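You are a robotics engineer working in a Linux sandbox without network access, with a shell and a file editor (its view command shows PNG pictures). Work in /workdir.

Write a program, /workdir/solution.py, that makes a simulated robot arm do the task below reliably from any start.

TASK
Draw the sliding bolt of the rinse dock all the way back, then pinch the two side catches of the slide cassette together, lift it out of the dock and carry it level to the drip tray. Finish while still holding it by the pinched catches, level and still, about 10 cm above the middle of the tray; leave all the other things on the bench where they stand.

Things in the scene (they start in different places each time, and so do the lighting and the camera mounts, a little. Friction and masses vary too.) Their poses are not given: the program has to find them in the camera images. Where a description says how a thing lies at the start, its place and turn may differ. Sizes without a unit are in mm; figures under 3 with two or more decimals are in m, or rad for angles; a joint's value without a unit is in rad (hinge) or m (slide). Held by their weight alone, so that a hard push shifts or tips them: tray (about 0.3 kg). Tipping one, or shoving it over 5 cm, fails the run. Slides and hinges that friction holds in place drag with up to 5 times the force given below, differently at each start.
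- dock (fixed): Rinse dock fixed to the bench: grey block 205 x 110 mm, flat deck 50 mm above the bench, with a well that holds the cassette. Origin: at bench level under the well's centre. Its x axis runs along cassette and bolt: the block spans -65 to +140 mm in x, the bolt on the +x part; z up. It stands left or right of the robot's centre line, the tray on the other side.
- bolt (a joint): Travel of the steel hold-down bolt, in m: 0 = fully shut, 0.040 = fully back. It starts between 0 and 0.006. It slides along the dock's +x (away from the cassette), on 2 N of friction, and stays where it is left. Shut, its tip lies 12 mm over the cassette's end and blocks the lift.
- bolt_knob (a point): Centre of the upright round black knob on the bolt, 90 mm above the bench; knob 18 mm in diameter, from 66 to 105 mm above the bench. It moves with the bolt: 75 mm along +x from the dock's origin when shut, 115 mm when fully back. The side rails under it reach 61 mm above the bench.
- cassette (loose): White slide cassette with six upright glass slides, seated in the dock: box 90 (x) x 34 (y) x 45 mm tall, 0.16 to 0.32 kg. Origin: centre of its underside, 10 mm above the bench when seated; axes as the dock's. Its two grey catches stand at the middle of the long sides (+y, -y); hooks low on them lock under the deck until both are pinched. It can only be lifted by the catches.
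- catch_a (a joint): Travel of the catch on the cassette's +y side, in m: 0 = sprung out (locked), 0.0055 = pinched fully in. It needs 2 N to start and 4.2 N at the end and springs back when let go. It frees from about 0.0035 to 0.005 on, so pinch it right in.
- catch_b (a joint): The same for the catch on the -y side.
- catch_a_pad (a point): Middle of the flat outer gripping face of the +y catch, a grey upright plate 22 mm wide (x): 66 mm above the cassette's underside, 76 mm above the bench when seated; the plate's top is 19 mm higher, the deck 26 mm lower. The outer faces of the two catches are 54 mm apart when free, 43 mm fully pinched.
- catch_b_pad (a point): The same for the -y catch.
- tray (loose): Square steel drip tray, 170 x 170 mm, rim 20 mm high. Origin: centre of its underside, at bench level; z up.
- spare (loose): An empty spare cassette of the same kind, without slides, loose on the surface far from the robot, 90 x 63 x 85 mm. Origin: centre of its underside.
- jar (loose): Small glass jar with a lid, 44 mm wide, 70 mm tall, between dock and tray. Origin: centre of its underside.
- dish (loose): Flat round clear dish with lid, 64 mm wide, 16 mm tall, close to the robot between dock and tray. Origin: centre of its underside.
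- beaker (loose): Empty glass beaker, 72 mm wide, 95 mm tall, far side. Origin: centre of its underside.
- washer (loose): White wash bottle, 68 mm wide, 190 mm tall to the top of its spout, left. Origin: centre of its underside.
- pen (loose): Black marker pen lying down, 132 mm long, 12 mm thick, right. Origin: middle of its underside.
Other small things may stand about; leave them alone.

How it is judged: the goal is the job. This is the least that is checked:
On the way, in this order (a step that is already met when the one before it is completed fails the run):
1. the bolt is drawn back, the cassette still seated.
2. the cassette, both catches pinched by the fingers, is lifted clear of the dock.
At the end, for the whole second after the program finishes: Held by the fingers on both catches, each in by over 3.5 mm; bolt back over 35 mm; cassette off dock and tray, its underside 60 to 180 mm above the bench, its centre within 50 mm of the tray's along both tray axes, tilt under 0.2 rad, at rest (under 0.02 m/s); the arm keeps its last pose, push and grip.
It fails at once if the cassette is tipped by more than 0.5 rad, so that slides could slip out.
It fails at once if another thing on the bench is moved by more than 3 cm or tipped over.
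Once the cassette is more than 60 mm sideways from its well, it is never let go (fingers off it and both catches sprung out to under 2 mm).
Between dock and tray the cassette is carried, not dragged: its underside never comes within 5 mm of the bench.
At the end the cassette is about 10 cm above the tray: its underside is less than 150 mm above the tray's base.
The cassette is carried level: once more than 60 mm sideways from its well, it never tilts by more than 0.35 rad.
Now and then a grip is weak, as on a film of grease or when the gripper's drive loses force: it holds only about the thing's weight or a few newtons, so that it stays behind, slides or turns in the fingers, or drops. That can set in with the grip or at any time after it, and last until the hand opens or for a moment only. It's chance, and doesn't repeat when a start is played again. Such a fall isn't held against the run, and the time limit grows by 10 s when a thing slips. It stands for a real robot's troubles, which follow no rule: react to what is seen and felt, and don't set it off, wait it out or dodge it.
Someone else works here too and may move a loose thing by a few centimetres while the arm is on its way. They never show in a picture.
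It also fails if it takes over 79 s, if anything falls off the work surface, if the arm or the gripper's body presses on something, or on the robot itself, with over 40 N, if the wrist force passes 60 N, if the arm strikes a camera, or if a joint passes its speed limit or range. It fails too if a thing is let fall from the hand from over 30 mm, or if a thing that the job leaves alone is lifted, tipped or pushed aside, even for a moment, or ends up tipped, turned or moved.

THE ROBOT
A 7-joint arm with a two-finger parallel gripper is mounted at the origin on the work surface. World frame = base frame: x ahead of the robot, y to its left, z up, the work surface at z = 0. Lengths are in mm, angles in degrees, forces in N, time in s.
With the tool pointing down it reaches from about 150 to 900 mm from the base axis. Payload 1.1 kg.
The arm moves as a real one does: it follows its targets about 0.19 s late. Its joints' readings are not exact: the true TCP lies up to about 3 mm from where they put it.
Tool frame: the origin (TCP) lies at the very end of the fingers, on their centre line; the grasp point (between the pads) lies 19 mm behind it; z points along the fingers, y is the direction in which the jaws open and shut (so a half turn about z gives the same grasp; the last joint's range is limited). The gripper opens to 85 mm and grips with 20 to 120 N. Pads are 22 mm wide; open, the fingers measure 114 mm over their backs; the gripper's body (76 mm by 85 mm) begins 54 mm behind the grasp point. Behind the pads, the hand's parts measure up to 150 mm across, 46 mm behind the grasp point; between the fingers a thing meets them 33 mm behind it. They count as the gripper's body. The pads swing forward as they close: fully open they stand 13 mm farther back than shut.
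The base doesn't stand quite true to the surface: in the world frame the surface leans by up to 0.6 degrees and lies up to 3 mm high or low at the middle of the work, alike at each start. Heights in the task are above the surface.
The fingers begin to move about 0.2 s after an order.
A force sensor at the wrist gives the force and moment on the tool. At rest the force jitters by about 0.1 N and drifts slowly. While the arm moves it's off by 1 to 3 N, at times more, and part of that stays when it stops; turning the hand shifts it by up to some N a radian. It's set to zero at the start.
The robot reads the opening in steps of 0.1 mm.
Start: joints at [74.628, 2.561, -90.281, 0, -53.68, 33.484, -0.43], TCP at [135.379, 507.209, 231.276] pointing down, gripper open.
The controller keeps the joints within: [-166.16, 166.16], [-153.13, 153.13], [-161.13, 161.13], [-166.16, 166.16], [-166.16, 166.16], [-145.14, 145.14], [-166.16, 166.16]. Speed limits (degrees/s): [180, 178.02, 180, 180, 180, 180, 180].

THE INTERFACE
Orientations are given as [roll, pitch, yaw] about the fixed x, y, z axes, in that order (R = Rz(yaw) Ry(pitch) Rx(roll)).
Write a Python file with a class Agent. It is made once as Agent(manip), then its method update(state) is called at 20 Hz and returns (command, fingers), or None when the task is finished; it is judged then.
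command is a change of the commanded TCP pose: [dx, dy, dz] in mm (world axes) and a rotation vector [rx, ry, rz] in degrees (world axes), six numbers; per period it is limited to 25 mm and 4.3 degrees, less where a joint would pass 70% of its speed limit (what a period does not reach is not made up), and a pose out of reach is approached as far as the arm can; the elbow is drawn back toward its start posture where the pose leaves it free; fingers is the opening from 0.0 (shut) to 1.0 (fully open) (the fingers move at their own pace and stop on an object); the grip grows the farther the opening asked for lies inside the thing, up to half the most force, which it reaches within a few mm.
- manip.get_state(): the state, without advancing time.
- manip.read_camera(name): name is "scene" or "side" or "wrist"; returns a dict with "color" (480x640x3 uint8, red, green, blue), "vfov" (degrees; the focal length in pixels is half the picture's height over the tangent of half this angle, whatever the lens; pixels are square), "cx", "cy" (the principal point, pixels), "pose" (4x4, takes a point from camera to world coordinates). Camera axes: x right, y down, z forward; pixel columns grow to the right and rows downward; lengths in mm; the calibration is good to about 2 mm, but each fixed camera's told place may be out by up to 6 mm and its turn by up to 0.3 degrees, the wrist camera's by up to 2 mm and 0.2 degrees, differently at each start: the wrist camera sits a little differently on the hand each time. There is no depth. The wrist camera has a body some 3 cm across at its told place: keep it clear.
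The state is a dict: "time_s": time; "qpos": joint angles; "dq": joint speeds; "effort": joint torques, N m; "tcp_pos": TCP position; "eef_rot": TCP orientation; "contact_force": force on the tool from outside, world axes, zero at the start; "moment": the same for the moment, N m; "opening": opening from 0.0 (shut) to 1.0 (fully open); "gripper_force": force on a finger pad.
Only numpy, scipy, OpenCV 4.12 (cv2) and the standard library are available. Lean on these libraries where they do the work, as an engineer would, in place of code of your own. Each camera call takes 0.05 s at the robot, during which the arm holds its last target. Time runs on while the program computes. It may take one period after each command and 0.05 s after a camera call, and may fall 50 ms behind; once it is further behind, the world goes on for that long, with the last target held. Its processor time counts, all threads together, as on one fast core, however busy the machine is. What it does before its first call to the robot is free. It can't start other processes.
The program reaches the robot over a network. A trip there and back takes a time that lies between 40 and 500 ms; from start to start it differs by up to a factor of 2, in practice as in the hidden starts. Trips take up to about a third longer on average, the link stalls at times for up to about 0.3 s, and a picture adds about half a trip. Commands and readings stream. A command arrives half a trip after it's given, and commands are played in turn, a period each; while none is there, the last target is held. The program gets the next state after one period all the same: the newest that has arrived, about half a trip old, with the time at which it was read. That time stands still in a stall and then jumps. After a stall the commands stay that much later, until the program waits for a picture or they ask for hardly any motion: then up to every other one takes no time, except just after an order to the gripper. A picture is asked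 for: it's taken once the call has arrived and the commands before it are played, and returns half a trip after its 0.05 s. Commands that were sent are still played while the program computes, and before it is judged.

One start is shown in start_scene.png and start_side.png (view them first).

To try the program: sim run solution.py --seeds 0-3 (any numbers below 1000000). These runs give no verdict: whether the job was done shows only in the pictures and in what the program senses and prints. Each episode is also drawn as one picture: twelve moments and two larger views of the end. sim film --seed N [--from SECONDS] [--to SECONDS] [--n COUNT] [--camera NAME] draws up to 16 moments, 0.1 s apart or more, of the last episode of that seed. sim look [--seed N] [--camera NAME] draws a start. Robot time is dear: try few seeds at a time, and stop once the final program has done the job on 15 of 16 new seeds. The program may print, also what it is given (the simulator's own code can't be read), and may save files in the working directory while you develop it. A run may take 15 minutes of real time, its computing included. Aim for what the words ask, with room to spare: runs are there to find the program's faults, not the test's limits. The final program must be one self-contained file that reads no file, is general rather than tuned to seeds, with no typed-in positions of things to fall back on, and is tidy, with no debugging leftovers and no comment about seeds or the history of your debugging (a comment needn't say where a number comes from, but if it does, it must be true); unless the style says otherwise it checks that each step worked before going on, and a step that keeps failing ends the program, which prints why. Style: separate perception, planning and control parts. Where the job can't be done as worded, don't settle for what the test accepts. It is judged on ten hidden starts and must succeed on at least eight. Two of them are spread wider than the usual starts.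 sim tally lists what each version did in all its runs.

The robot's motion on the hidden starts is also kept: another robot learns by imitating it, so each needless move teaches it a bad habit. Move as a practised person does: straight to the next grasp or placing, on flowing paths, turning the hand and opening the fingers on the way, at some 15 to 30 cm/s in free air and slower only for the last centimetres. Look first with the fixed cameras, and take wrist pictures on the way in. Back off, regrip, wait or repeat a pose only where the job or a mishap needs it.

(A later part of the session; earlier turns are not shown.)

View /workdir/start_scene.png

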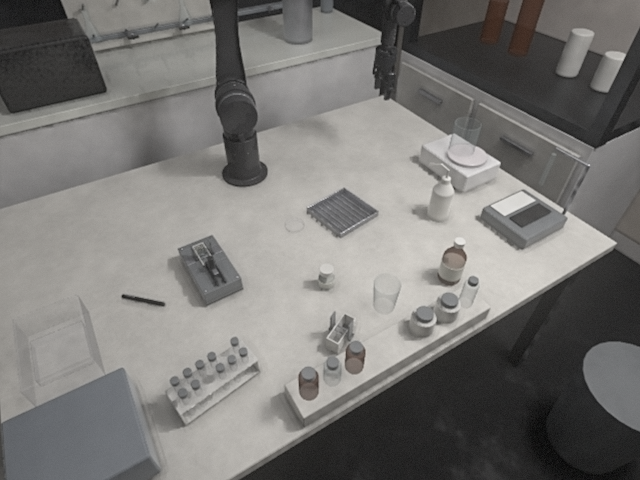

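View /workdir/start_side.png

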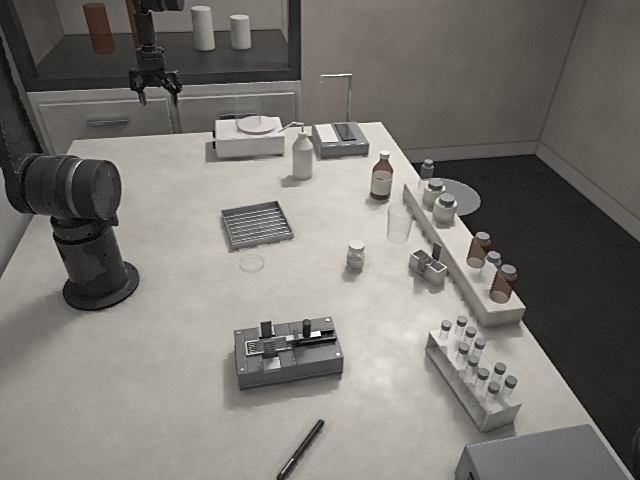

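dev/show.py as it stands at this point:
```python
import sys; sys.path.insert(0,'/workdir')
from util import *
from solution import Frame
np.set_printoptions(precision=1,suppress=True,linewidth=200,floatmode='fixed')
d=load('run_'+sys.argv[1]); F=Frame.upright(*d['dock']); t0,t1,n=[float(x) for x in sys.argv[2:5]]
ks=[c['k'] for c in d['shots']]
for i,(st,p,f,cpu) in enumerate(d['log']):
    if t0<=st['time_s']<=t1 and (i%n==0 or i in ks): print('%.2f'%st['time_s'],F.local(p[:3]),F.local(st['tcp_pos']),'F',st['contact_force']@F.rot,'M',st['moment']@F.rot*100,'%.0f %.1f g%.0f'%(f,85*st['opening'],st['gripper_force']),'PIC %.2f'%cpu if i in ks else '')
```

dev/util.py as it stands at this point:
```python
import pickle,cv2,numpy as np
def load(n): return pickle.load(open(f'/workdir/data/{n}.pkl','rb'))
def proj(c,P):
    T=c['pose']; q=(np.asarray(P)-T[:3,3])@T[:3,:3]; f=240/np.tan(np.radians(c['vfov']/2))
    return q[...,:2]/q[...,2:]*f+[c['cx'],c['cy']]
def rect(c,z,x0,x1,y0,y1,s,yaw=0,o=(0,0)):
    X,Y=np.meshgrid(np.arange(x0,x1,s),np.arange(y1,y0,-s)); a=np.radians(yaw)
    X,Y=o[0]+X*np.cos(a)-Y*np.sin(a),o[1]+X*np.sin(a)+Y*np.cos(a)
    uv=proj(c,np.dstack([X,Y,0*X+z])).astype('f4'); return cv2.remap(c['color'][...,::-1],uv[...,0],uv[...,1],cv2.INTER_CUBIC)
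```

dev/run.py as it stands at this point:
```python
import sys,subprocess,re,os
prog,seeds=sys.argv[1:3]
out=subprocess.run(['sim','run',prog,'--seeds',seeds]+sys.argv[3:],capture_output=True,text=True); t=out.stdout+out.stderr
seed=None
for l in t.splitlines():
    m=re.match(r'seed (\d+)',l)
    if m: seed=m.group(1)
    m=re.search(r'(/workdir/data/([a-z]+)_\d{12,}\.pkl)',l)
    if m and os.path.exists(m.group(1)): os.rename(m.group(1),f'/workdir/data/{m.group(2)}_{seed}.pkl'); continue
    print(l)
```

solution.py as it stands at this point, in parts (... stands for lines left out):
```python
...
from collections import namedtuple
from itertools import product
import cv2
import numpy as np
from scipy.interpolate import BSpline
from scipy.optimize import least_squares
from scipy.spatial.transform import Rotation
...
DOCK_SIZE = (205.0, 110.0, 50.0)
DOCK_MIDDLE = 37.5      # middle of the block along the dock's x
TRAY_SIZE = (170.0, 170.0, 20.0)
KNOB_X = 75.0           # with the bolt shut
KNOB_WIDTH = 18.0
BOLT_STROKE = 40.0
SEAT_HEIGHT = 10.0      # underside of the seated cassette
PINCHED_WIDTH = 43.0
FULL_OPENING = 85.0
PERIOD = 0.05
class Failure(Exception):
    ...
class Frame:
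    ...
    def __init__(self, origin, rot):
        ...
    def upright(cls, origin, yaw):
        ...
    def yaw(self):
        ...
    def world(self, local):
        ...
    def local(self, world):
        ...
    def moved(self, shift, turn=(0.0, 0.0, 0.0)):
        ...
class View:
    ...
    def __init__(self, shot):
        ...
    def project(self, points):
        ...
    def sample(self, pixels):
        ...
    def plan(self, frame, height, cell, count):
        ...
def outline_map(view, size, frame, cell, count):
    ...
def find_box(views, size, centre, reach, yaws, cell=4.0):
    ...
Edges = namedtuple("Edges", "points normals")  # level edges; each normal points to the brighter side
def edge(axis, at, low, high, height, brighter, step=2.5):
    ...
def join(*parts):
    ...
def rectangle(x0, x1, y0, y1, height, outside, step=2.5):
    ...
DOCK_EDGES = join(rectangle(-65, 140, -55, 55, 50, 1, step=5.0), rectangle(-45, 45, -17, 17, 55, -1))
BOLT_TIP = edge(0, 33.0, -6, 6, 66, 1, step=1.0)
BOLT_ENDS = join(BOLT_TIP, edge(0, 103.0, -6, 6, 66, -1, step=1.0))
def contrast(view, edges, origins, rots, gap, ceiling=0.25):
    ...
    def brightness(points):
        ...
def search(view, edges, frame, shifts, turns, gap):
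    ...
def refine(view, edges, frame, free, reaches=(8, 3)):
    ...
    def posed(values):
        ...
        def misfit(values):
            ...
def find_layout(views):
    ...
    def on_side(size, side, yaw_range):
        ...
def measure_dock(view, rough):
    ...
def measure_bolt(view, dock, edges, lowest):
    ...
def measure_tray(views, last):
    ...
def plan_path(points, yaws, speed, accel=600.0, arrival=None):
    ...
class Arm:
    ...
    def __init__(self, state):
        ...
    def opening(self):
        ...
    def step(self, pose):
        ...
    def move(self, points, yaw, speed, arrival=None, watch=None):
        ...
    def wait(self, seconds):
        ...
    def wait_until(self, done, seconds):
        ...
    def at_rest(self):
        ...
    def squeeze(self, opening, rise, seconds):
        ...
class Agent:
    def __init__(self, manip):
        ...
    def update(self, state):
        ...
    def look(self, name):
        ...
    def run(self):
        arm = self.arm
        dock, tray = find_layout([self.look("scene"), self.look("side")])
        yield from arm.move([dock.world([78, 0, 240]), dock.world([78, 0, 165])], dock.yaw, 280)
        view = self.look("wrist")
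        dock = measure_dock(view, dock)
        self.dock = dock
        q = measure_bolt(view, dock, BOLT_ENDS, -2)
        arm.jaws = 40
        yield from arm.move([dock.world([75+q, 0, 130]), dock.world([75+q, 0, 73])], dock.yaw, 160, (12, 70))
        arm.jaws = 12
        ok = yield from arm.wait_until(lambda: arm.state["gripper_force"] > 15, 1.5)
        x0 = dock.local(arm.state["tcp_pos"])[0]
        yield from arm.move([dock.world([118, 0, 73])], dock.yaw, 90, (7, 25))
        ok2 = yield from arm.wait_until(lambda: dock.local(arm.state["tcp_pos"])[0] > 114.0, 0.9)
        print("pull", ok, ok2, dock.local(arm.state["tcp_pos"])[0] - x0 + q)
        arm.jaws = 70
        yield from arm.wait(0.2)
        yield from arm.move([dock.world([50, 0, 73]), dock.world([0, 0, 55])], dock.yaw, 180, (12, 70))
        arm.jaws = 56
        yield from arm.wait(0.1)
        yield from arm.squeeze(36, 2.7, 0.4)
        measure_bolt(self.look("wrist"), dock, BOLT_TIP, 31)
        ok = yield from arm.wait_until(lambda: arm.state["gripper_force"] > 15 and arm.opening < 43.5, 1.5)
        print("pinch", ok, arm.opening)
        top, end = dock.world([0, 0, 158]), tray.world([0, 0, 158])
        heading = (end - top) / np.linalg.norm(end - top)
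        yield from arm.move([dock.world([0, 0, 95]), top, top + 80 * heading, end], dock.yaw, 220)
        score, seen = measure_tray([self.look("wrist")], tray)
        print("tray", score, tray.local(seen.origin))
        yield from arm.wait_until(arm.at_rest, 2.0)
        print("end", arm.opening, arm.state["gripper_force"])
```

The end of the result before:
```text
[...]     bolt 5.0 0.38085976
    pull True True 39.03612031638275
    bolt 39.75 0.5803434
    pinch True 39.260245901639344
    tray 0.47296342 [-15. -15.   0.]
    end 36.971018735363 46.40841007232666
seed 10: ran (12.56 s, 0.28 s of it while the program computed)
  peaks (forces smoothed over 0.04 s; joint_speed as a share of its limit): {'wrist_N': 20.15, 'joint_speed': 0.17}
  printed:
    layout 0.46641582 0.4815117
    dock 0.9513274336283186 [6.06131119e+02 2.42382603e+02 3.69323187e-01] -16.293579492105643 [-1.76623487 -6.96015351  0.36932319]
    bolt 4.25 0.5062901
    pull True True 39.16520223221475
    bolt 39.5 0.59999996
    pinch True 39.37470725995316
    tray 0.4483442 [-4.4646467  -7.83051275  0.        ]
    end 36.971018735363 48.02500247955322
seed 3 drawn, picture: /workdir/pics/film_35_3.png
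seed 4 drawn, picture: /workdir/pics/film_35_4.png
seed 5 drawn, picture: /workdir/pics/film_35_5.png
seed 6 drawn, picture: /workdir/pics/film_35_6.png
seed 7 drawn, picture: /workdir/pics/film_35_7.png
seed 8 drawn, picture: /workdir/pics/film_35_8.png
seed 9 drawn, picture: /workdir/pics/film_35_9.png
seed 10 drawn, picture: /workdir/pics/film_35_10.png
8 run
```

```bash
cd /workdir/dev; python3 show.py 8 3.5 10.5 1; cat > t5.py <<'E'
import sys; sys.path.insert(0,'/workdir')
from util import *
from solution import *
ims=[]
for s in range(3,11):
    d=load(f'run_{s}'); S=d['shots']; _,tray=find_layout([View(c) for c in S[:2]]); v=View(S[-1]); sc,t=measure_tray([v],tray)
    im=S[-1]['color'][...,::-1].copy()
    cv2.polylines(im,[v.project(t.world([[85,85,20],[85,-85,20],[-85,-85,20],[-85,85,20]])).round().astype('i4')],True,(0,0,255)); ims.append(im)
ims.append(0*im)
cv2.imwrite('../pics/t.png',np.vstack([np.hstack(ims[i:i+3]) for i in (0,3,6)]))
E
python3 t5.py >/dev/null
```

View /workdir/pics/t.png

View /workdir/pics/film_35_8.png

```text
3.51 [ 78.1  -2.1 124.8] [ 85.6  -6.7 164.1] F [-1.4  6.4  0.3] M [-0.5 -0.4 -7.7] 40 80.6 g0 
3.56 [ 77.5  -1.5 117.3] [ 85.8  -6.7 161.9] F [-1.2  6.9  0.6] M [ 2.8 -0.1 -7.9] 40 73.9 g0 
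3.61 [ 77.0  -1.0 109.8] [ 85.2  -6.7 157.9] F [-1.5  6.4  1.3] M [-0.7 -0.6 -7.5] 40 67.1 g0 
3.66 [ 76.6  -0.6 102.2] [ 84.0  -6.3 152.4] F [-0.6  5.7  1.1] M [-2.2  0.6 -7.9] 40 60.0 g0 
3.71 [76.3 -0.3 95.3] [ 82.6  -5.6 145.9] F [-1.0  5.2  1.1] M [-1.5  2.2 -7.6] 40 52.7 g0 
3.76 [76.2 -0.2 89.7] [ 81.1  -4.6 138.7] F [-1.1  5.6  0.8] M [-1.1 -0.1 -9.4] 40 45.0 g0 
3.81 [76.1 -0.1 85.5] [ 79.9  -3.6 131.2] F [-0.8  5.7 -0.5] M [ 0.2  2.1 -7.1] 40 40.3 g0 
3.86 [76.1 -0.1 82.2] [ 78.9  -2.6 123.7] F [ 0.1  5.2 -0.6] M [-0.2  0.7 -7.7] 40 40.1 g0 
3.91 [76.0 -0.0 78.9] [ 78.1  -1.8 116.2] F [ 0.1  5.8 -0.2] M [ 1.0  1.7 -8.1] 40 39.9 g0 
3.96 [76.0 -0.0 75.7] [ 77.4  -1.2 108.8] F [-0.6  6.8 -0.3] M [ 0.9 -0.2 -7.8] 40 39.9 g0 
4.01 [76.0 -0.0 73.7] [ 76.8  -0.8 102.0] F [-1.7  7.2 -0.1] M [ 1.4  0.3 -9.1] 40 39.9 g0 
4.06 [76.0  0.0 73.0] [76.4 -0.5 95.9] F [-1.3  7.3 -0.5] M [ 0.4  1.4 -7.5] 40 39.9 g0 
4.11 [76.0  0.0 73.0] [76.1 -0.2 90.8] F [-1.8  6.6 -1.0] M [-0.4  1.5 -7.2] 12 39.9 g0 
4.16 [76.0  0.0 73.0] [76.1 -0.0 86.6] F [-1.4  6.4 -0.3] M [ 1.3 -0.8 -6.9] 12 39.9 g0 
4.21 [76.0  0.0 73.0] [76.2  0.1 82.9] F [-2.0  6.5 -0.4] M [ 0.5  0.7 -8.2] 12 39.9 g0 
4.26 [76.0  0.0 73.0] [76.2  0.2 79.9] F [-1.2  6.4 -0.7] M [-0.4  1.1 -8.0] 12 39.9 g0 
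4.31 [76.0  0.0 73.0] [76.1  0.2 77.5] F [-1.1  6.3 -0.1] M [-0.0  0.4 -7.7] 12 39.9 g0 
4.36 [76.0  0.0 73.0] [76.1  0.2 75.9] F [-1.3  6.6 -0.5] M [-1.3  1.2 -8.5] 12 39.9 g0 
4.41 [76.0  0.0 73.0] [76.1  0.3 75.1] F [-1.4  6.6  0.2] M [ 0.9 -0.2 -8.9] 12 39.9 g0 
4.46 [76.0  0.0 73.0] [76.3  0.3 74.7] F [-1.2  6.4  0.1] M [ 0.9  1.2 -9.0] 12 35.3 g0 
4.51 [76.0  0.0 73.0] [76.4  0.4 74.5] F [-1.2  6.4  0.1] M [ 1.4 -0.2 -7.9] 12 28.0 g0 
4.56 [76.0  0.0 73.0] [76.5  0.4 74.4] F [-1.1  6.7  0.1] M [ 1.1  0.0 -8.1] 12 20.6 g0 
4.61 [76.7  0.0 73.0] [76.6 -0.1 74.5] F [-5.0  0.3 10.5] M [-122.5   59.6   -7.5] 12 16.4 g62 
4.66 [78.7  0.0 73.0] [76.6 -0.2 74.5] F [-5.7  2.1 10.2] M [-71.5  82.0  -7.3] 12 16.4 g62 
4.71 [82.0 -0.0 73.0] [76.6 -0.2 74.5] F [-5.7  2.1 10.4] M [-74.9  80.8  -8.6] 12 16.4 g62 
4.76 [86.2  0.0 73.0] [76.6 -0.2 74.5] F [-5.7  1.9 10.2] M [-76.6  81.2  -8.1] 12 16.4 g62 
4.81 [90.4 -0.0 73.0] [76.6 -0.2 74.5] F [-5.6  2.0 10.2] M [-75.8  78.7  -8.8] 12 16.4 g62 
4.86 [94.7 -0.0 73.0] [76.6 -0.2 74.5] F [-5.8  2.0 10.9] M [-75.4  82.0  -7.0] 12 16.4 g62 
4.91 [98.9  0.0 73.0] [76.6 -0.2 74.3] F [-7.6  1.3 19.6] M [-86.5 116.1  -8.4] 12 16.4 g63 
4.96 [103.2  -0.0  73.0] [76.7 -0.2 74.3] F [-10.7   0.7  18.6] M [-98.1 155.3  -9.4] 12 16.4 g63 
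5.00 [107.2  -0.0  73.0] [77.6 -0.1 74.3] F [-10.9  -3.2  19.6] M [-156.9  151.9   -8.1] 12 16.4 g63 
5.06 [109.9  -0.0  73.0] [80.3 -0.1 74.3] F [-10.8  -2.4  19.9] M [-141.2  149.1   -9.7] 12 16.4 g63 
5.11 [111.5  -0.0  73.0] [83.3 -0.1 74.4] F [-11.2  -1.5  19.9] M [-130.7  149.8   -9.2] 12 16.4 g63 
5.16 [112.6   0.0  73.0] [87.0 -0.0 74.4] F [-10.0  -2.9  19.9] M [-137.4  147.1   -7.5] 12 16.4 g63 
5.21 [113.8  -0.0  73.0] [91.1  0.0 74.4] F [-10.6  -2.6  20.2] M [-137.9  146.9  -10.3] 12 16.4 g63 
5.26 [115.0   0.0  73.0] [95.2  0.0 74.4] F [-10.3  -1.8  20.0] M [-138.3  147.1   -8.1] 12 16.4 g64 
5.31 [116.2  -0.0  73.0] [99.0  0.1 74.4] F [-10.5  -1.9  20.8] M [-142.2  145.4   -9.1] 12 16.4 g64 
5.36 [117.3  -0.0  73.0] [102.3   0.1  74.4] F [-10.6  -2.7  20.7] M [-141.6  143.7   -7.2] 12 16.4 g64 
5.41 [118.0  -0.0  73.0] [104.8   0.1  74.5] F [-10.0  -2.4  20.7] M [-139.4  145.7   -6.5] 12 16.4 g64 
5.46 [118.0  -0.0  73.0] [106.8   0.1  74.5] F [-9.9 -2.1 20.7] M [-136.4  143.5   -9.0] 12 16.4 g64 
5.51 [118.0  -0.0  73.0] [108.4   0.1  74.5] F [-10.0  -2.0  20.4] M [-137.8  142.1   -9.0] 12 16.4 g64 
5.56 [118.0  -0.0  73.0] [109.8   0.1  74.5] F [-10.3  -2.0  20.4] M [-135.4  143.5   -8.5] 12 16.4 g64 
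5.61 [118.0  -0.0  73.0] [111.1   0.2  74.5] F [-10.0  -2.4  20.2] M [-135.7  141.5   -9.1] 12 16.4 g64 
5.66 [118.0  -0.0  73.0] [112.2   0.2  74.5] F [-10.3  -2.3  20.0] M [-137.2  142.5   -9.0] 12 16.4 g64 
5.71 [118.0  -0.0  73.0] [113.0   0.2  74.5] F [-9.9 -2.1 20.0] M [-137.9  140.5   -8.9] 12 16.4 g63 
5.76 [118.0  -0.0  73.0] [113.6   0.2  74.5] F [-9.9 -2.0 20.1] M [-137.3  141.1   -8.2] 12 16.4 g63 
5.81 [118.0  -0.0  73.0] [113.9   0.2  74.5] F [-9.6 -1.9 20.2] M [-137.7  141.7   -8.1] 12 16.4 g63 
5.86 [118.0  -0.0  73.0] [114.0   0.2  74.5] F [-9.8 -2.0 20.0] M [-136.2  140.4  -10.0] 70 16.4 g63 
5.91 [118.0  -0.0  73.0] [114.1   0.2  74.5] F [-10.0  -1.9  19.9] M [-135.2  140.5   -9.1] 70 16.4 g63 
5.96 [118.0  -0.0  73.0] [114.2   0.2  74.5] F [-9.9 -2.1 19.9] M [-136.0  138.9  -10.0] 70 16.4 g63 
6.01 [118.0  -0.0  73.0] [114.2   0.2  74.5] F [-9.9 -2.1 19.9] M [-134.9  141.8   -8.5] 70 16.4 g63 
6.06 [117.3   0.0  73.0] [114.2   0.2  74.5] F [-9.9 -2.1 19.8] M [-135.9  140.0  -10.7] 70 16.4 g63 
6.11 [115.1   0.0  73.0] [114.2   0.2  74.5] F [-10.0  -2.2  19.9] M [-134.7  142.4   -9.6] 70 16.4 g63 
6.16 [111.4  -0.0  73.0] [114.2   0.2  74.5] F [-9.9 -2.0 19.9] M [-135.0  140.4   -8.9] 70 16.4 g63 
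6.21 [106.4   0.0  72.9] [114.8   0.6  74.0] F [-2.4  7.6 -0.4] M [ 4.5  3.6 -8.2] 70 21.1 g0 
6.26 [99.8  0.0 72.7] [116.5   1.0  73.3] F [-1.0  7.4 -0.0] M [ 3.5 -3.6 -9.3] 70 28.4 g0 
6.31 [91.8  0.0 72.3] [116.5   1.0  72.9] F [-1.5  6.9 -0.6] M [ 1.4  2.4 -8.5] 70 35.7 g0 
6.36 [83.0 -0.0 71.7] [116.8   1.1  72.9] F [-0.6  7.0  0.6] M [ 3.2 -2.6 -9.1] 70 43.2 g0 
6.41 [74.1 -0.0 70.9] [116.1   0.9  71.8] F [-0.5  6.6  0.3] M [ 2.9 -4.1 -7.6] 70 50.6 g0 
6.46 [65.3  0.0 70.0] [113.8   0.2  70.8] F [-0.4  6.7 -0.1] M [ 0.2 -2.9 -7.1] 70 57.9 g0 
6.51 [56.5  0.0 68.8] [109.8  -0.4  70.2] F [-0.3  5.7 -0.1] M [-0.1 -2.6 -8.5] 70 65.1 g0 
6.56 [47.8 -0.0 67.4] [104.1  -0.9  70.2] F [-0.4  6.5 -0.5] M [-2.2 -1.4 -7.9] 70 69.7 g0 
6.61 [39.1  0.0 65.8] [97.4 -1.0 70.4] F [-0.0  6.9  0.6] M [ 0.4 -0.4 -7.2] 70 69.9 g0 
6.66 [30.5 -0.0 63.9] [90.1 -0.9 70.3] F [-0.9  6.8  0.3] M [ 0.2 -1.5 -8.8] 70 70.1 g0 
6.71 [23.1  0.0 62.1] [82.2 -0.9 70.0] F [ 0.2  6.0 -0.0] M [ 0.8 -0.4 -6.3] 70 70.1 g0 
6.76 [17.1 -0.0 60.5] [73.8 -0.7 69.4] F [-0.4  7.7  0.3] M [ 0.5  0.3 -8.0] 70 70.1 g0 
6.81 [12.6  0.0 59.2] [65.3 -0.6 68.6] F [-2.1  6.6  0.0] M [ 1.1  1.7 -7.9] 70 70.1 g0 
6.86 [ 9.2  0.0 58.1] [56.7 -0.5 67.4] F [-1.9  5.9  0.7] M [-0.2  1.7 -9.2] 70 70.1 g0 
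6.91 [ 5.9 -0.0 57.0] [48.1 -0.5 66.1] F [-1.8  6.7  0.7] M [-1.6  0.7 -8.9] 70 70.1 g0 
6.96 [ 2.7  0.0 56.0] [39.8 -0.5 64.6] F [-1.7  6.5  0.7] M [-0.2  2.1 -7.2] 70 70.1 g0 
7.01 [ 0.7 -0.0 55.2] [32.1 -0.5 63.0] F [-0.8  7.0  0.3] M [ 0.6  2.4 -7.7] 70 70.1 g0 
7.06 [ 0.0  0.0 55.0] [25.3 -0.6 61.5] F [-0.9  6.7 -0.8] M [ 0.3  2.4 -8.9] 70 70.1 g0 
7.11 [ 0.0  0.0 55.0] [19.7 -0.6 60.1] F [-1.1  6.7  0.2] M [-1.2  2.5 -7.5] 56 70.1 g0 
7.16 [ 0.0  0.0 55.0] [14.9 -0.6 58.9] F [-1.1  6.7  0.4] M [ 0.4  3.0 -7.5] 56 70.1 g0 
7.21 [ 0.0  0.0 55.3] [10.8 -0.4 57.8] F [-2.2  6.9  0.0] M [-0.1  4.0 -7.8] 54 70.1 g0 
7.26 [ 0.0  0.0 55.7] [ 7.3 -0.2 57.0] F [-1.8  6.4 -1.0] M [ 0.3  2.4 -8.4] 51 70.1 g0 
7.31 [ 0.0  0.0 56.0] [ 4.7 -0.1 56.4] F [-1.0  6.8 -0.5] M [-0.1  3.7 -7.6] 48 70.1 g0 
7.36 [ 0.0  0.0 56.3] [ 3.0  0.0 56.0] F [-1.6  6.7 -0.4] M [ 1.4  1.4 -7.2] 46 70.1 g0 
7.40 [ 0.0  0.0 56.7] [ 2.1  0.1 55.8] F [-1.9  6.5 -0.3] M [ 0.6  1.3 -8.5] 44 70.1 g0 
7.46 [ 0.0  0.0 57.0] [ 1.5  0.2 55.8] F [-1.4  6.5  0.1] M [ 1.9  0.6 -7.5] 41 65.4 g0 
7.51 [ 0.0  0.0 57.4] [ 1.2  0.2 56.0] F [-1.1  6.5  0.4] M [ 0.3 -0.8 -9.9] 38 58.3 g0 
7.56 [ 0.0  0.0 57.7] [ 1.0  0.2 56.2] F [-1.2  6.7  0.2] M [ 2.6  0.9 -8.2] 36 53.8 g0 
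7.61 [ 0.0  0.0 57.7] [ 1.0  0.3 56.6] F [-1.5  6.7  2.0] M [-0.7  8.3 -7.5] 36 51.3 g2 PIC 0.00
7.88 [ 0.0  0.0 58.4] [ 1.3  0.5 59.1] F [-3.2  5.7 17.5] M [-17.6  30.6  -6.0] 36 38.7 g36 
7.92 [-0.0  0.0 60.7] [ 1.4  0.5 59.6] F [-2.5  5.6 11.3] M [-14.6  30.6  -9.5] 36 37.1 g48 
7.97 [ 0.0 -0.0 64.3] [ 1.4  0.5 59.6] F [-2.3  5.9 10.1] M [-13.6  25.3  -7.1] 36 37.0 g48 
8.03 [-0.0  0.0 69.5] [ 1.4  0.5 59.6] F [-2.3  5.9 10.2] M [-14.1  25.7  -6.7] 36 37.0 g48 
8.07 [-0.0 -0.0 76.2] [ 1.4  0.5 59.6] F [-2.1  6.0 10.0] M [-15.1  29.3  -8.4] 36 37.0 g48 
8.12 [-0.0 -0.0 84.3] [ 1.4  0.5 59.6] F [-1.5  6.3  9.0] M [-7.8  8.8 -8.3] 36 37.0 g48 
8.18 [-0.0  0.0 93.9] [ 1.2  0.5 59.7] F [-0.9  6.6 -0.8] M [ 1.1 -3.5 -9.0] 36 37.0 g47 
8.22 [  0.0   0.0 104.7] [ 0.1  0.1 60.1] F [-1.4  6.3 -2.9] M [ 0.3 -4.4 -8.0] 36 37.0 g47 
8.28 [ -0.0  -0.0 115.5] [-0.7 -0.2 61.6] F [ 2.4  6.6 -4.1] M [ -0.8 -70.2  -3.6] 36 37.0 g46 
8.32 [ -0.0   0.0 125.0] [-0.8 -0.2 65.1] F [ 3.7  6.4 -4.5] M [ -1.4 -95.5  -2.9] 36 37.0 g46 
8.38 [ -0.1  -0.5 133.0] [-0.8 -0.2 70.9] F [ 2.4  6.6 -4.6] M [  0.1 -88.5  -4.4] 36 37.0 g46 
8.43 [ -0.2  -2.2 139.5] [-0.8 -0.2 78.5] F [ 2.1  7.3 -4.4] M [ -0.8 -71.5  -4.8] 36 37.0 g46 
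8.47 [ -0.5  -5.0 144.9] [-0.8 -0.2 87.5] F [ 2.2  7.1 -4.7] M [  0.8 -57.8  -5.1] 36 37.0 g47 
8.53 [ -1.0  -9.0 149.3] [-0.7 -0.1 97.3] F [-0.6  7.4 -3.5] M [  0.2 -37.1  -6.8] 36 37.0 g47 
8.57 [ -1.5 -14.3 152.9] [ -1.0  -0.2 107.3] F [-1.6  6.4 -3.0] M [-3.1  0.2 -7.2] 36 37.0 g47 
8.62 [ -2.3 -21.2 155.6] [ -1.0  -0.0 116.9] F [-1.7  7.3 -0.9] M [ 0.3  2.5 -7.3] 36 37.0 g47 
8.68 [ -3.2 -29.8 157.3] [ -0.6   0.1 125.6] F [-0.2  7.1 -2.7] M [ 0.3 -3.1 -7.5] 36 37.0 g47 
8.72 [ -4.3 -40.0 157.9] [ -0.4  -0.2 133.2] F [-0.9  8.0 -2.5] M [ 8.0 -2.0 -7.1] 36 37.0 g47 
8.78 [ -5.4 -50.9 157.8] [ -0.6  -2.0 139.6] F [-1.3  8.4 -2.1] M [ 8.0 -1.2 -7.9] 36 37.0 g47 
8.82 [ -6.6 -61.7 157.8] [ -1.0  -5.3 144.8] F [-1.2  7.6 -3.0] M [ 4.7  0.4 -8.2] 36 37.0 g47 
8.88 [ -7.7 -72.6 157.8] [ -1.4 -10.1 149.0] F [-0.6  7.6 -3.0] M [ 6.6  3.5 -8.5] 36 37.0 g47 
8.93 [ -8.9 -83.4 157.7] [ -1.3 -16.2 153.1] F [-0.6  7.4 -4.0] M [ 5.7  4.4 -8.5] 36 37.0 g47 
8.97 [-10.1 -94.3 157.7] [ -0.5 -23.5 156.8] F [ 0.1  7.1 -2.6] M [ 8.7 -4.9 -6.9] 36 37.0 g47 
9.03 [ -11.2 -105.2  157.7] [ -0.7 -32.5 159.0] F [-0.0  6.8 -2.1] M [ 6.2 -6.5 -9.1] 36 37.0 g47 
9.07 [ -12.4 -116.0  157.6] [ -2.4 -42.6 159.8] F [-1.2  6.6 -1.7] M [ 3.4 -1.8 -7.9] 36 37.0 g47 
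9.12 [ -13.5 -126.9  157.6] [ -4.5 -53.1 160.0] F [-0.8  4.7 -1.8] M [ 2.2  0.2 -7.3] 36 37.0 g47 
9.18 [ -14.7 -137.7  157.6] [ -6.2 -63.8 160.1] F [-2.4  6.2 -2.9] M [-1.2  2.8 -8.4] 36 37.0 g47 
9.22 [ -15.9 -148.6  157.5] [ -7.3 -74.5 160.1] F [-1.7  7.1 -3.6] M [ 3.4  1.3 -9.8] 36 37.0 g47 
9.28 [ -17.0 -159.4  157.5] [ -8.4 -85.2 160.2] F [-1.2  8.0 -2.6] M [ 1.8  0.7 -6.7] 36 37.0 g47 
9.32 [ -18.2 -170.3  157.5] [ -9.3 -94.2 160.3] F [-0.5  6.5 -1.4] M [-0.5 -0.9 -7.8] 36 37.0 g47 
9.38 [ -19.3 -181.1  157.5] [ -10.7 -106.8  160.3] F [-0.2  7.1 -0.8] M [ 1.1 -0.4 -8.3] 36 37.0 g47 
9.43 [ -20.5 -192.0  157.4] [ -11.9 -117.7  160.3] F [-1.1  6.4 -4.3] M [ 0.6  1.3 -7.3] 36 37.0 g47 
9.47 [ -21.6 -202.9  157.4] [ -13.0 -128.5  160.3] F [-1.7  7.9 -3.7] M [-0.1  0.4 -8.5] 36 37.0 g47 
9.53 [ -22.8 -213.7  157.4] [ -14.2 -139.3  160.2] F [-2.4  8.4 -2.6] M [-1.2  1.1 -7.3] 36 37.0 g47 
9.57 [ -24.0 -224.6  157.3] [ -15.4 -150.2  160.2] F [-1.1  7.4 -1.4] M [ 0.6 -0.7 -8.9] 36 37.0 g47 
9.62 [ -25.1 -235.4  157.3] [ -16.5 -161.0  160.2] F [-0.9  6.3 -2.0] M [ 1.4 -1.2 -8.5] 36 37.0 g47 
9.68 [ -26.3 -246.3  157.3] [ -17.7 -171.9  160.2] F [-2.3  5.6 -2.4] M [ 0.3 -0.9 -7.4] 36 37.0 g47 
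9.72 [ -27.4 -257.1  157.2] [ -18.9 -182.7  160.1] F [-2.1  6.7 -1.3] M [ 1.2 -0.6 -6.5] 36 37.0 g47 
9.78 [ -28.6 -268.0  157.2] [ -20.1 -193.5  160.1] F [-0.9  6.7 -2.1] M [-0.0  0.4 -9.7] 36 37.0 g47 
9.82 [ -29.8 -278.8  157.2] [ -21.2 -204.4  160.1] F [ 0.3  6.4 -2.1] M [-0.3  1.1 -9.1] 36 37.0 g47 
9.87 [ -30.9 -289.7  157.1] [ -22.2 -213.4  160.0] F [-1.5  6.0 -2.0] M [ 1.1  1.4 -7.7] 36 37.0 g47 
9.93 [ -32.1 -300.6  157.1] [ -23.6 -226.1  160.0] F [-0.7  7.0 -2.3] M [-0.8 -0.1 -9.0] 36 37.0 g47 
9.97 [ -33.2 -311.4  157.1] [ -24.8 -236.9  159.9] F [-1.4  6.0 -3.0] M [ 1.1 -0.7 -5.5] 36 37.0 g47 
10.03 [ -34.4 -322.3  157.0] [ -26.1 -247.7  160.0] F [-0.8  6.8 -2.8] M [ 0.2 -2.4 -9.0] 36 37.0 g47 
10.07 [ -35.5 -333.1  157.0] [ -27.6 -258.5  160.0] F [-2.0  6.7 -2.7] M [ 1.6 -1.8 -6.8] 36 37.0 g47 
10.12 [ -36.7 -344.0  157.0] [ -29.3 -269.2  159.9] F [-0.8  7.5 -2.1] M [-1.2 -0.7 -7.6] 36 37.0 g47 
10.18 [ -37.9 -354.8  156.9] [ -31.3 -279.9  159.9] F [-1.9  7.2 -2.1] M [-0.3 -2.3 -7.4] 36 37.0 g47 
10.22 [ -39.0 -365.7  156.9] [ -33.2 -290.5  159.7] F [-0.8  6.2 -2.4] M [  1.5   1.6 -10.2] 36 37.0 g47 
10.28 [ -40.2 -376.5  156.9] [ -34.7 -301.2  159.6] F [-0.3  8.2 -1.5] M [ 1.0  1.7 -8.1] 36 37.0 g47 
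10.32 [ -41.3 -387.4  156.8] [ -36.0 -312.0  159.5] F [-0.5  7.0 -3.1] M [ 0.9  4.9 -8.9] 36 37.0 g47 
10.38 [ -42.5 -398.3  156.8] [ -37.0 -322.8  159.5] F [-0.4  7.2 -2.9] M [ 0.4 -0.2 -8.1] 36 37.0 g47 
10.43 [ -43.6 -409.1  156.8] [ -38.2 -333.6  159.5] F [-1.5  8.0 -3.1] M [ 2.0  1.4 -7.9] 36 37.0 g47 
10.47 [ -44.8 -420.0  156.7] [ -39.3 -344.4  159.5] F [-1.4  7.3 -3.3] M [ 1.8 -0.4 -7.7] 36 37.0 g47
```

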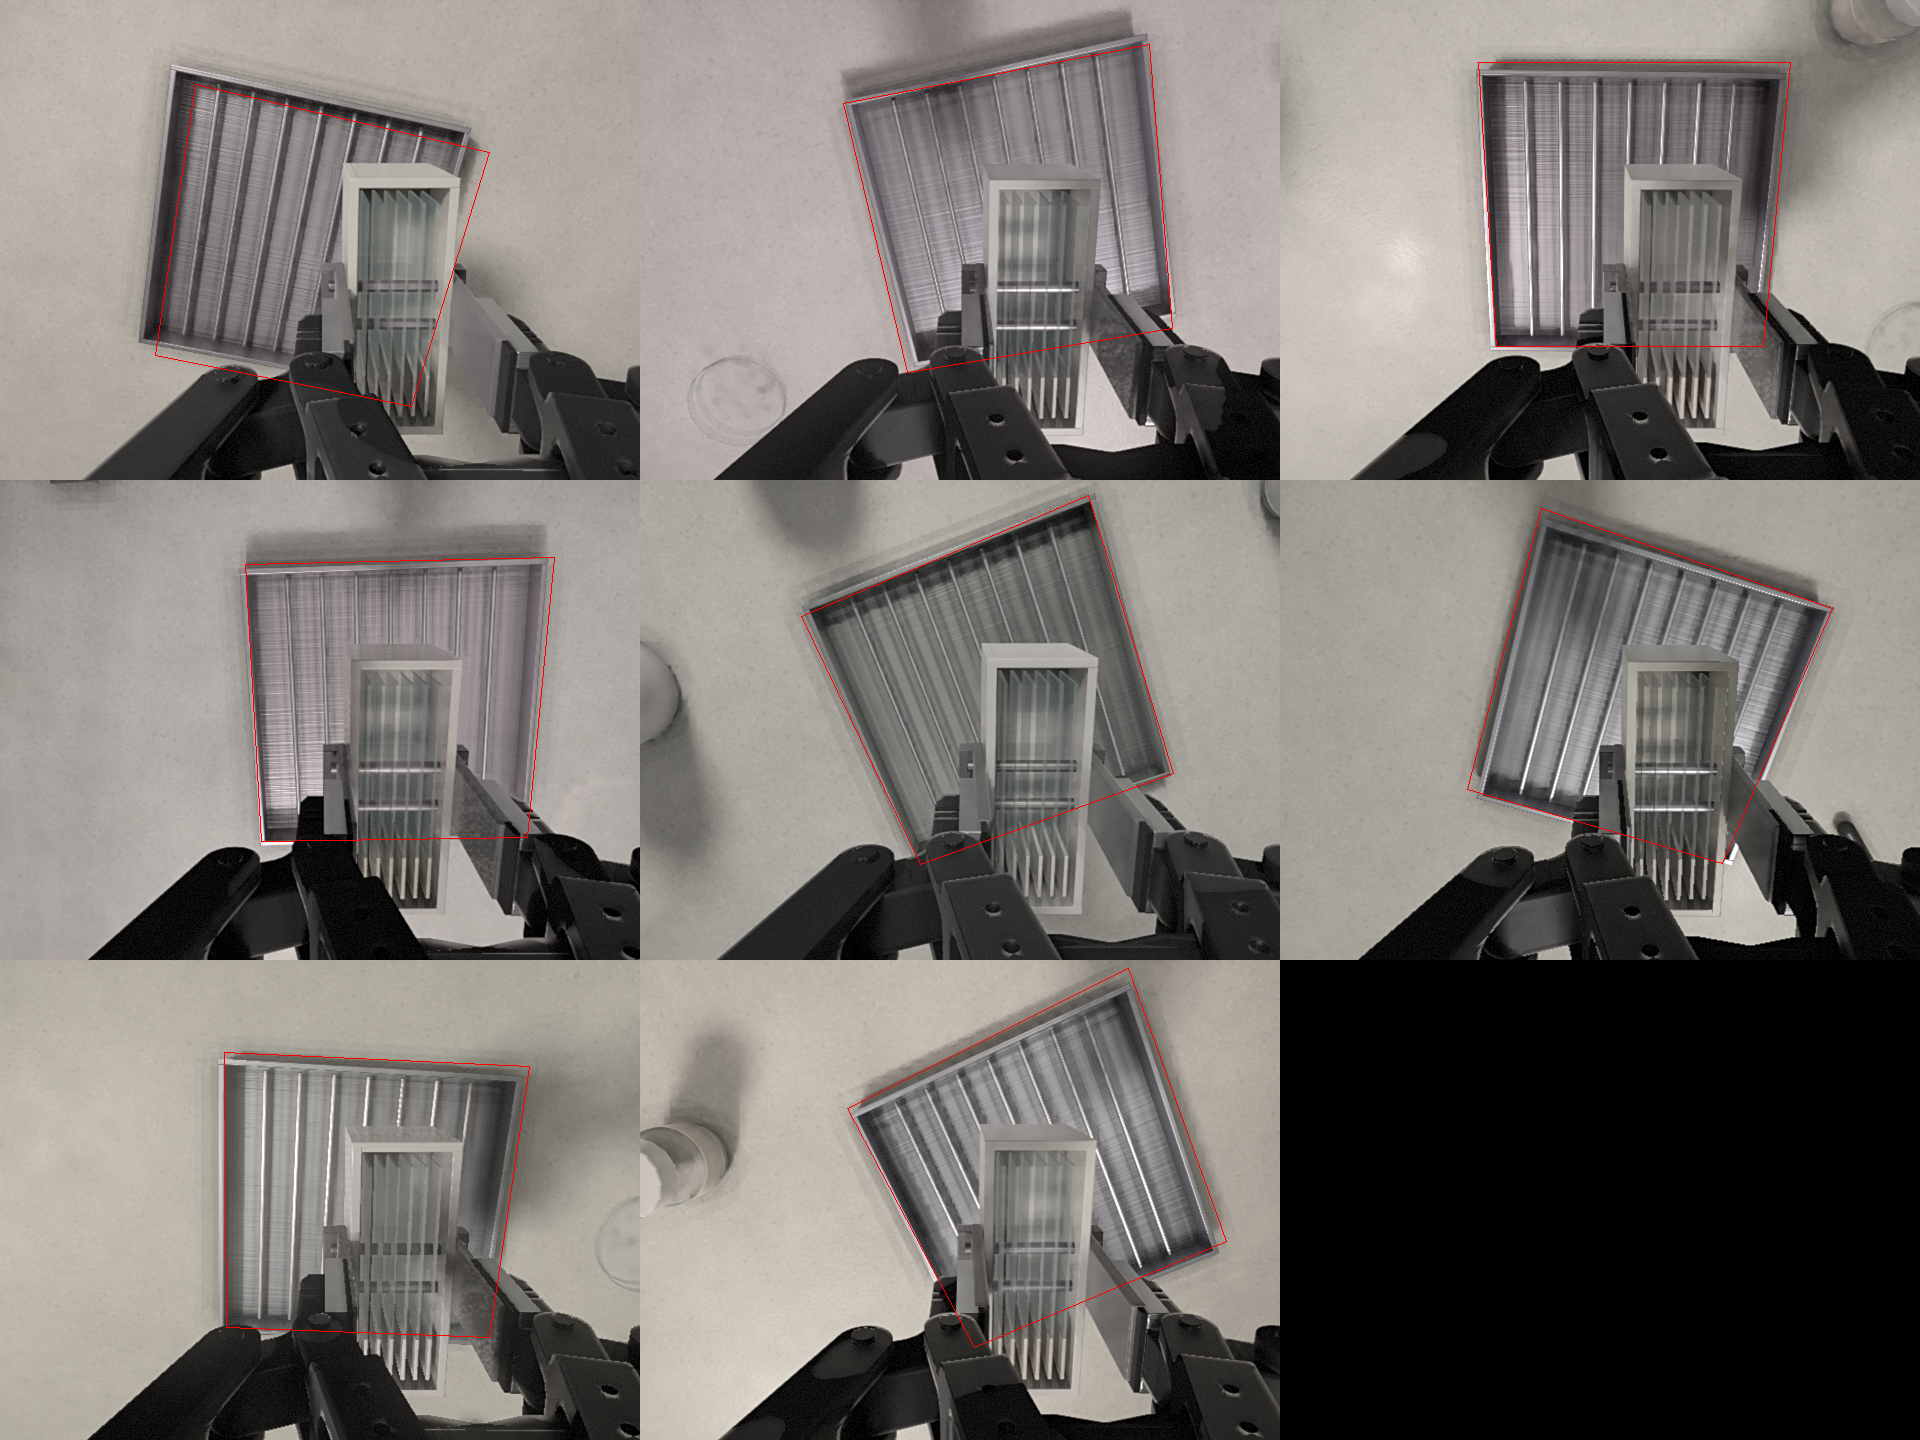

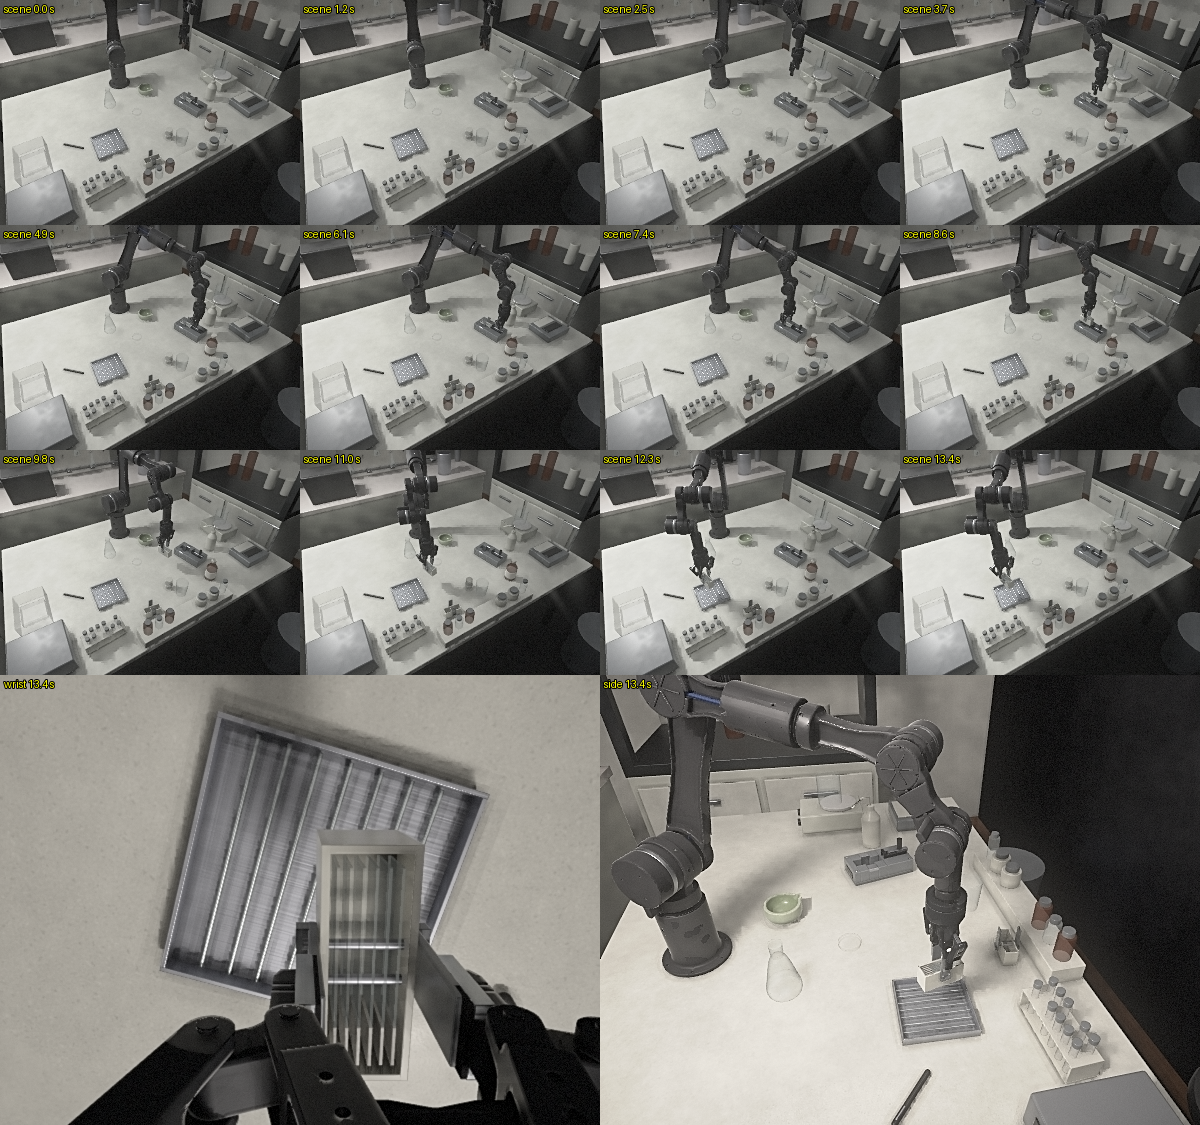

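```bash
cd /workdir; python3 - <<'E'
s=open('solution.py').read()
a=s.index('        yield from arm.move([dock.world([0, 0, 95])')
s=s[:a]+'''        frac = {469: .5, 533: .25, 561: 1.0, 604: .7}[min((469,533,561,604), key=lambda v: abs(v-dock.origin[0]))]
        path = plan_path([arm.pose[:3], dock.world([0, 0, 95]), top, top + 80 * heading, end], (dock.yaw, dock.yaw), 220)
        for i, p in enumerate(path):
            if i > frac * len(path) - 8: arm.jaws = 55
            if i > 20 and arm.state["gripper_force"] < 1: break
            yield arm.step(p)
        yield from arm.wait_until(lambda: arm.state["gripper_force"] < 1, 1.0)
        spot = Frame.upright([*arm.state["tcp_pos"][:2], 0], dock.yaw)
        print(spot.origin, arm.state["time_s"])
        arm.jaws = 85
        yield from arm.move([spot.world([0, 0, 180])], dock.yaw, 200)
        yield from arm.wait(0.5)
        for n in ("scene", "side", "wrist"): self.look(n)
'''
open('dev/drop.py','w').write(s+open('dev/rec.py').read().replace('run_%d','drop_%d'))
E
python3 dev/run.py dev/drop.py 3-6 | grep -v -e layout -e dock -e bolt; cd dev; python3 - <<'E'
from util import *
r=[]
for s in range(3,7):
    try: S=load(f'drop_{s}')['shots']; r.append(np.hstack([c['color'][...,::-1] for c in S[-2:]]))
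    except Exception as e: print(e)
cv2.imwrite('../pics/t.png',np.vstack(r))
E
```

View /workdir/pics/t.png

```text
seed 3: ran (13.29 s, 0.26 s of it while the program computed)
  peaks (forces smoothed over 0.04 s; joint_speed as a share of its limit): {'wrist_N': 20.59, 'joint_speed': 0.24}; upsets: ['tray was moved 25 mm at 2.5 s']
  printed:
    pull True True 39.646107462217785
    pinch True 39.260245901639344
    [ 484.23363855 -120.17466242    0.        ] 10.2083
seed 4: ran (12.47 s, 0.29 s of it while the program computed)
  peaks (forces smoothed over 0.04 s; joint_speed as a share of its limit): {'wrist_N': 19.94, 'joint_speed': 0.19}
  printed:
    pull True True 39.23643062791329
    pinch True 39.37470725995316
    [532.83391135 258.72141648   0.        ] 9.4167
seed 5: ran (15.04 s, 0.25 s of it while the program computed)
  peaks (forces smoothed over 0.04 s; joint_speed as a share of its limit): {'wrist_N': 22.84, 'joint_speed': 0.22}
  printed:
    pull True True 38.79966238443927
    pinch True 38.68793911007026
    [525.23380018 154.32102813   0.        ] 12.1083
seed 6: ran (12.71 s, 0.26 s of it while the program computed)
  peaks (forces smoothed over 0.04 s; joint_speed as a share of its limit): {'wrist_N': 18.47, 'joint_speed': 0.18}
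  printed:
    pull True True 38.62924099175085
    pinch True 39.37470725995316
    [ 609.09421859 -104.58722992    0.        ] 9.775
seed 3 drawn, picture: /workdir/pics/film_39_3.png
seed 4 drawn, picture: /workdir/pics/film_39_4.png
seed 5 drawn, picture: /workdir/pics/film_39_5.png
seed 6 drawn, picture: /workdir/pics/film_39_6.png
4 run
```

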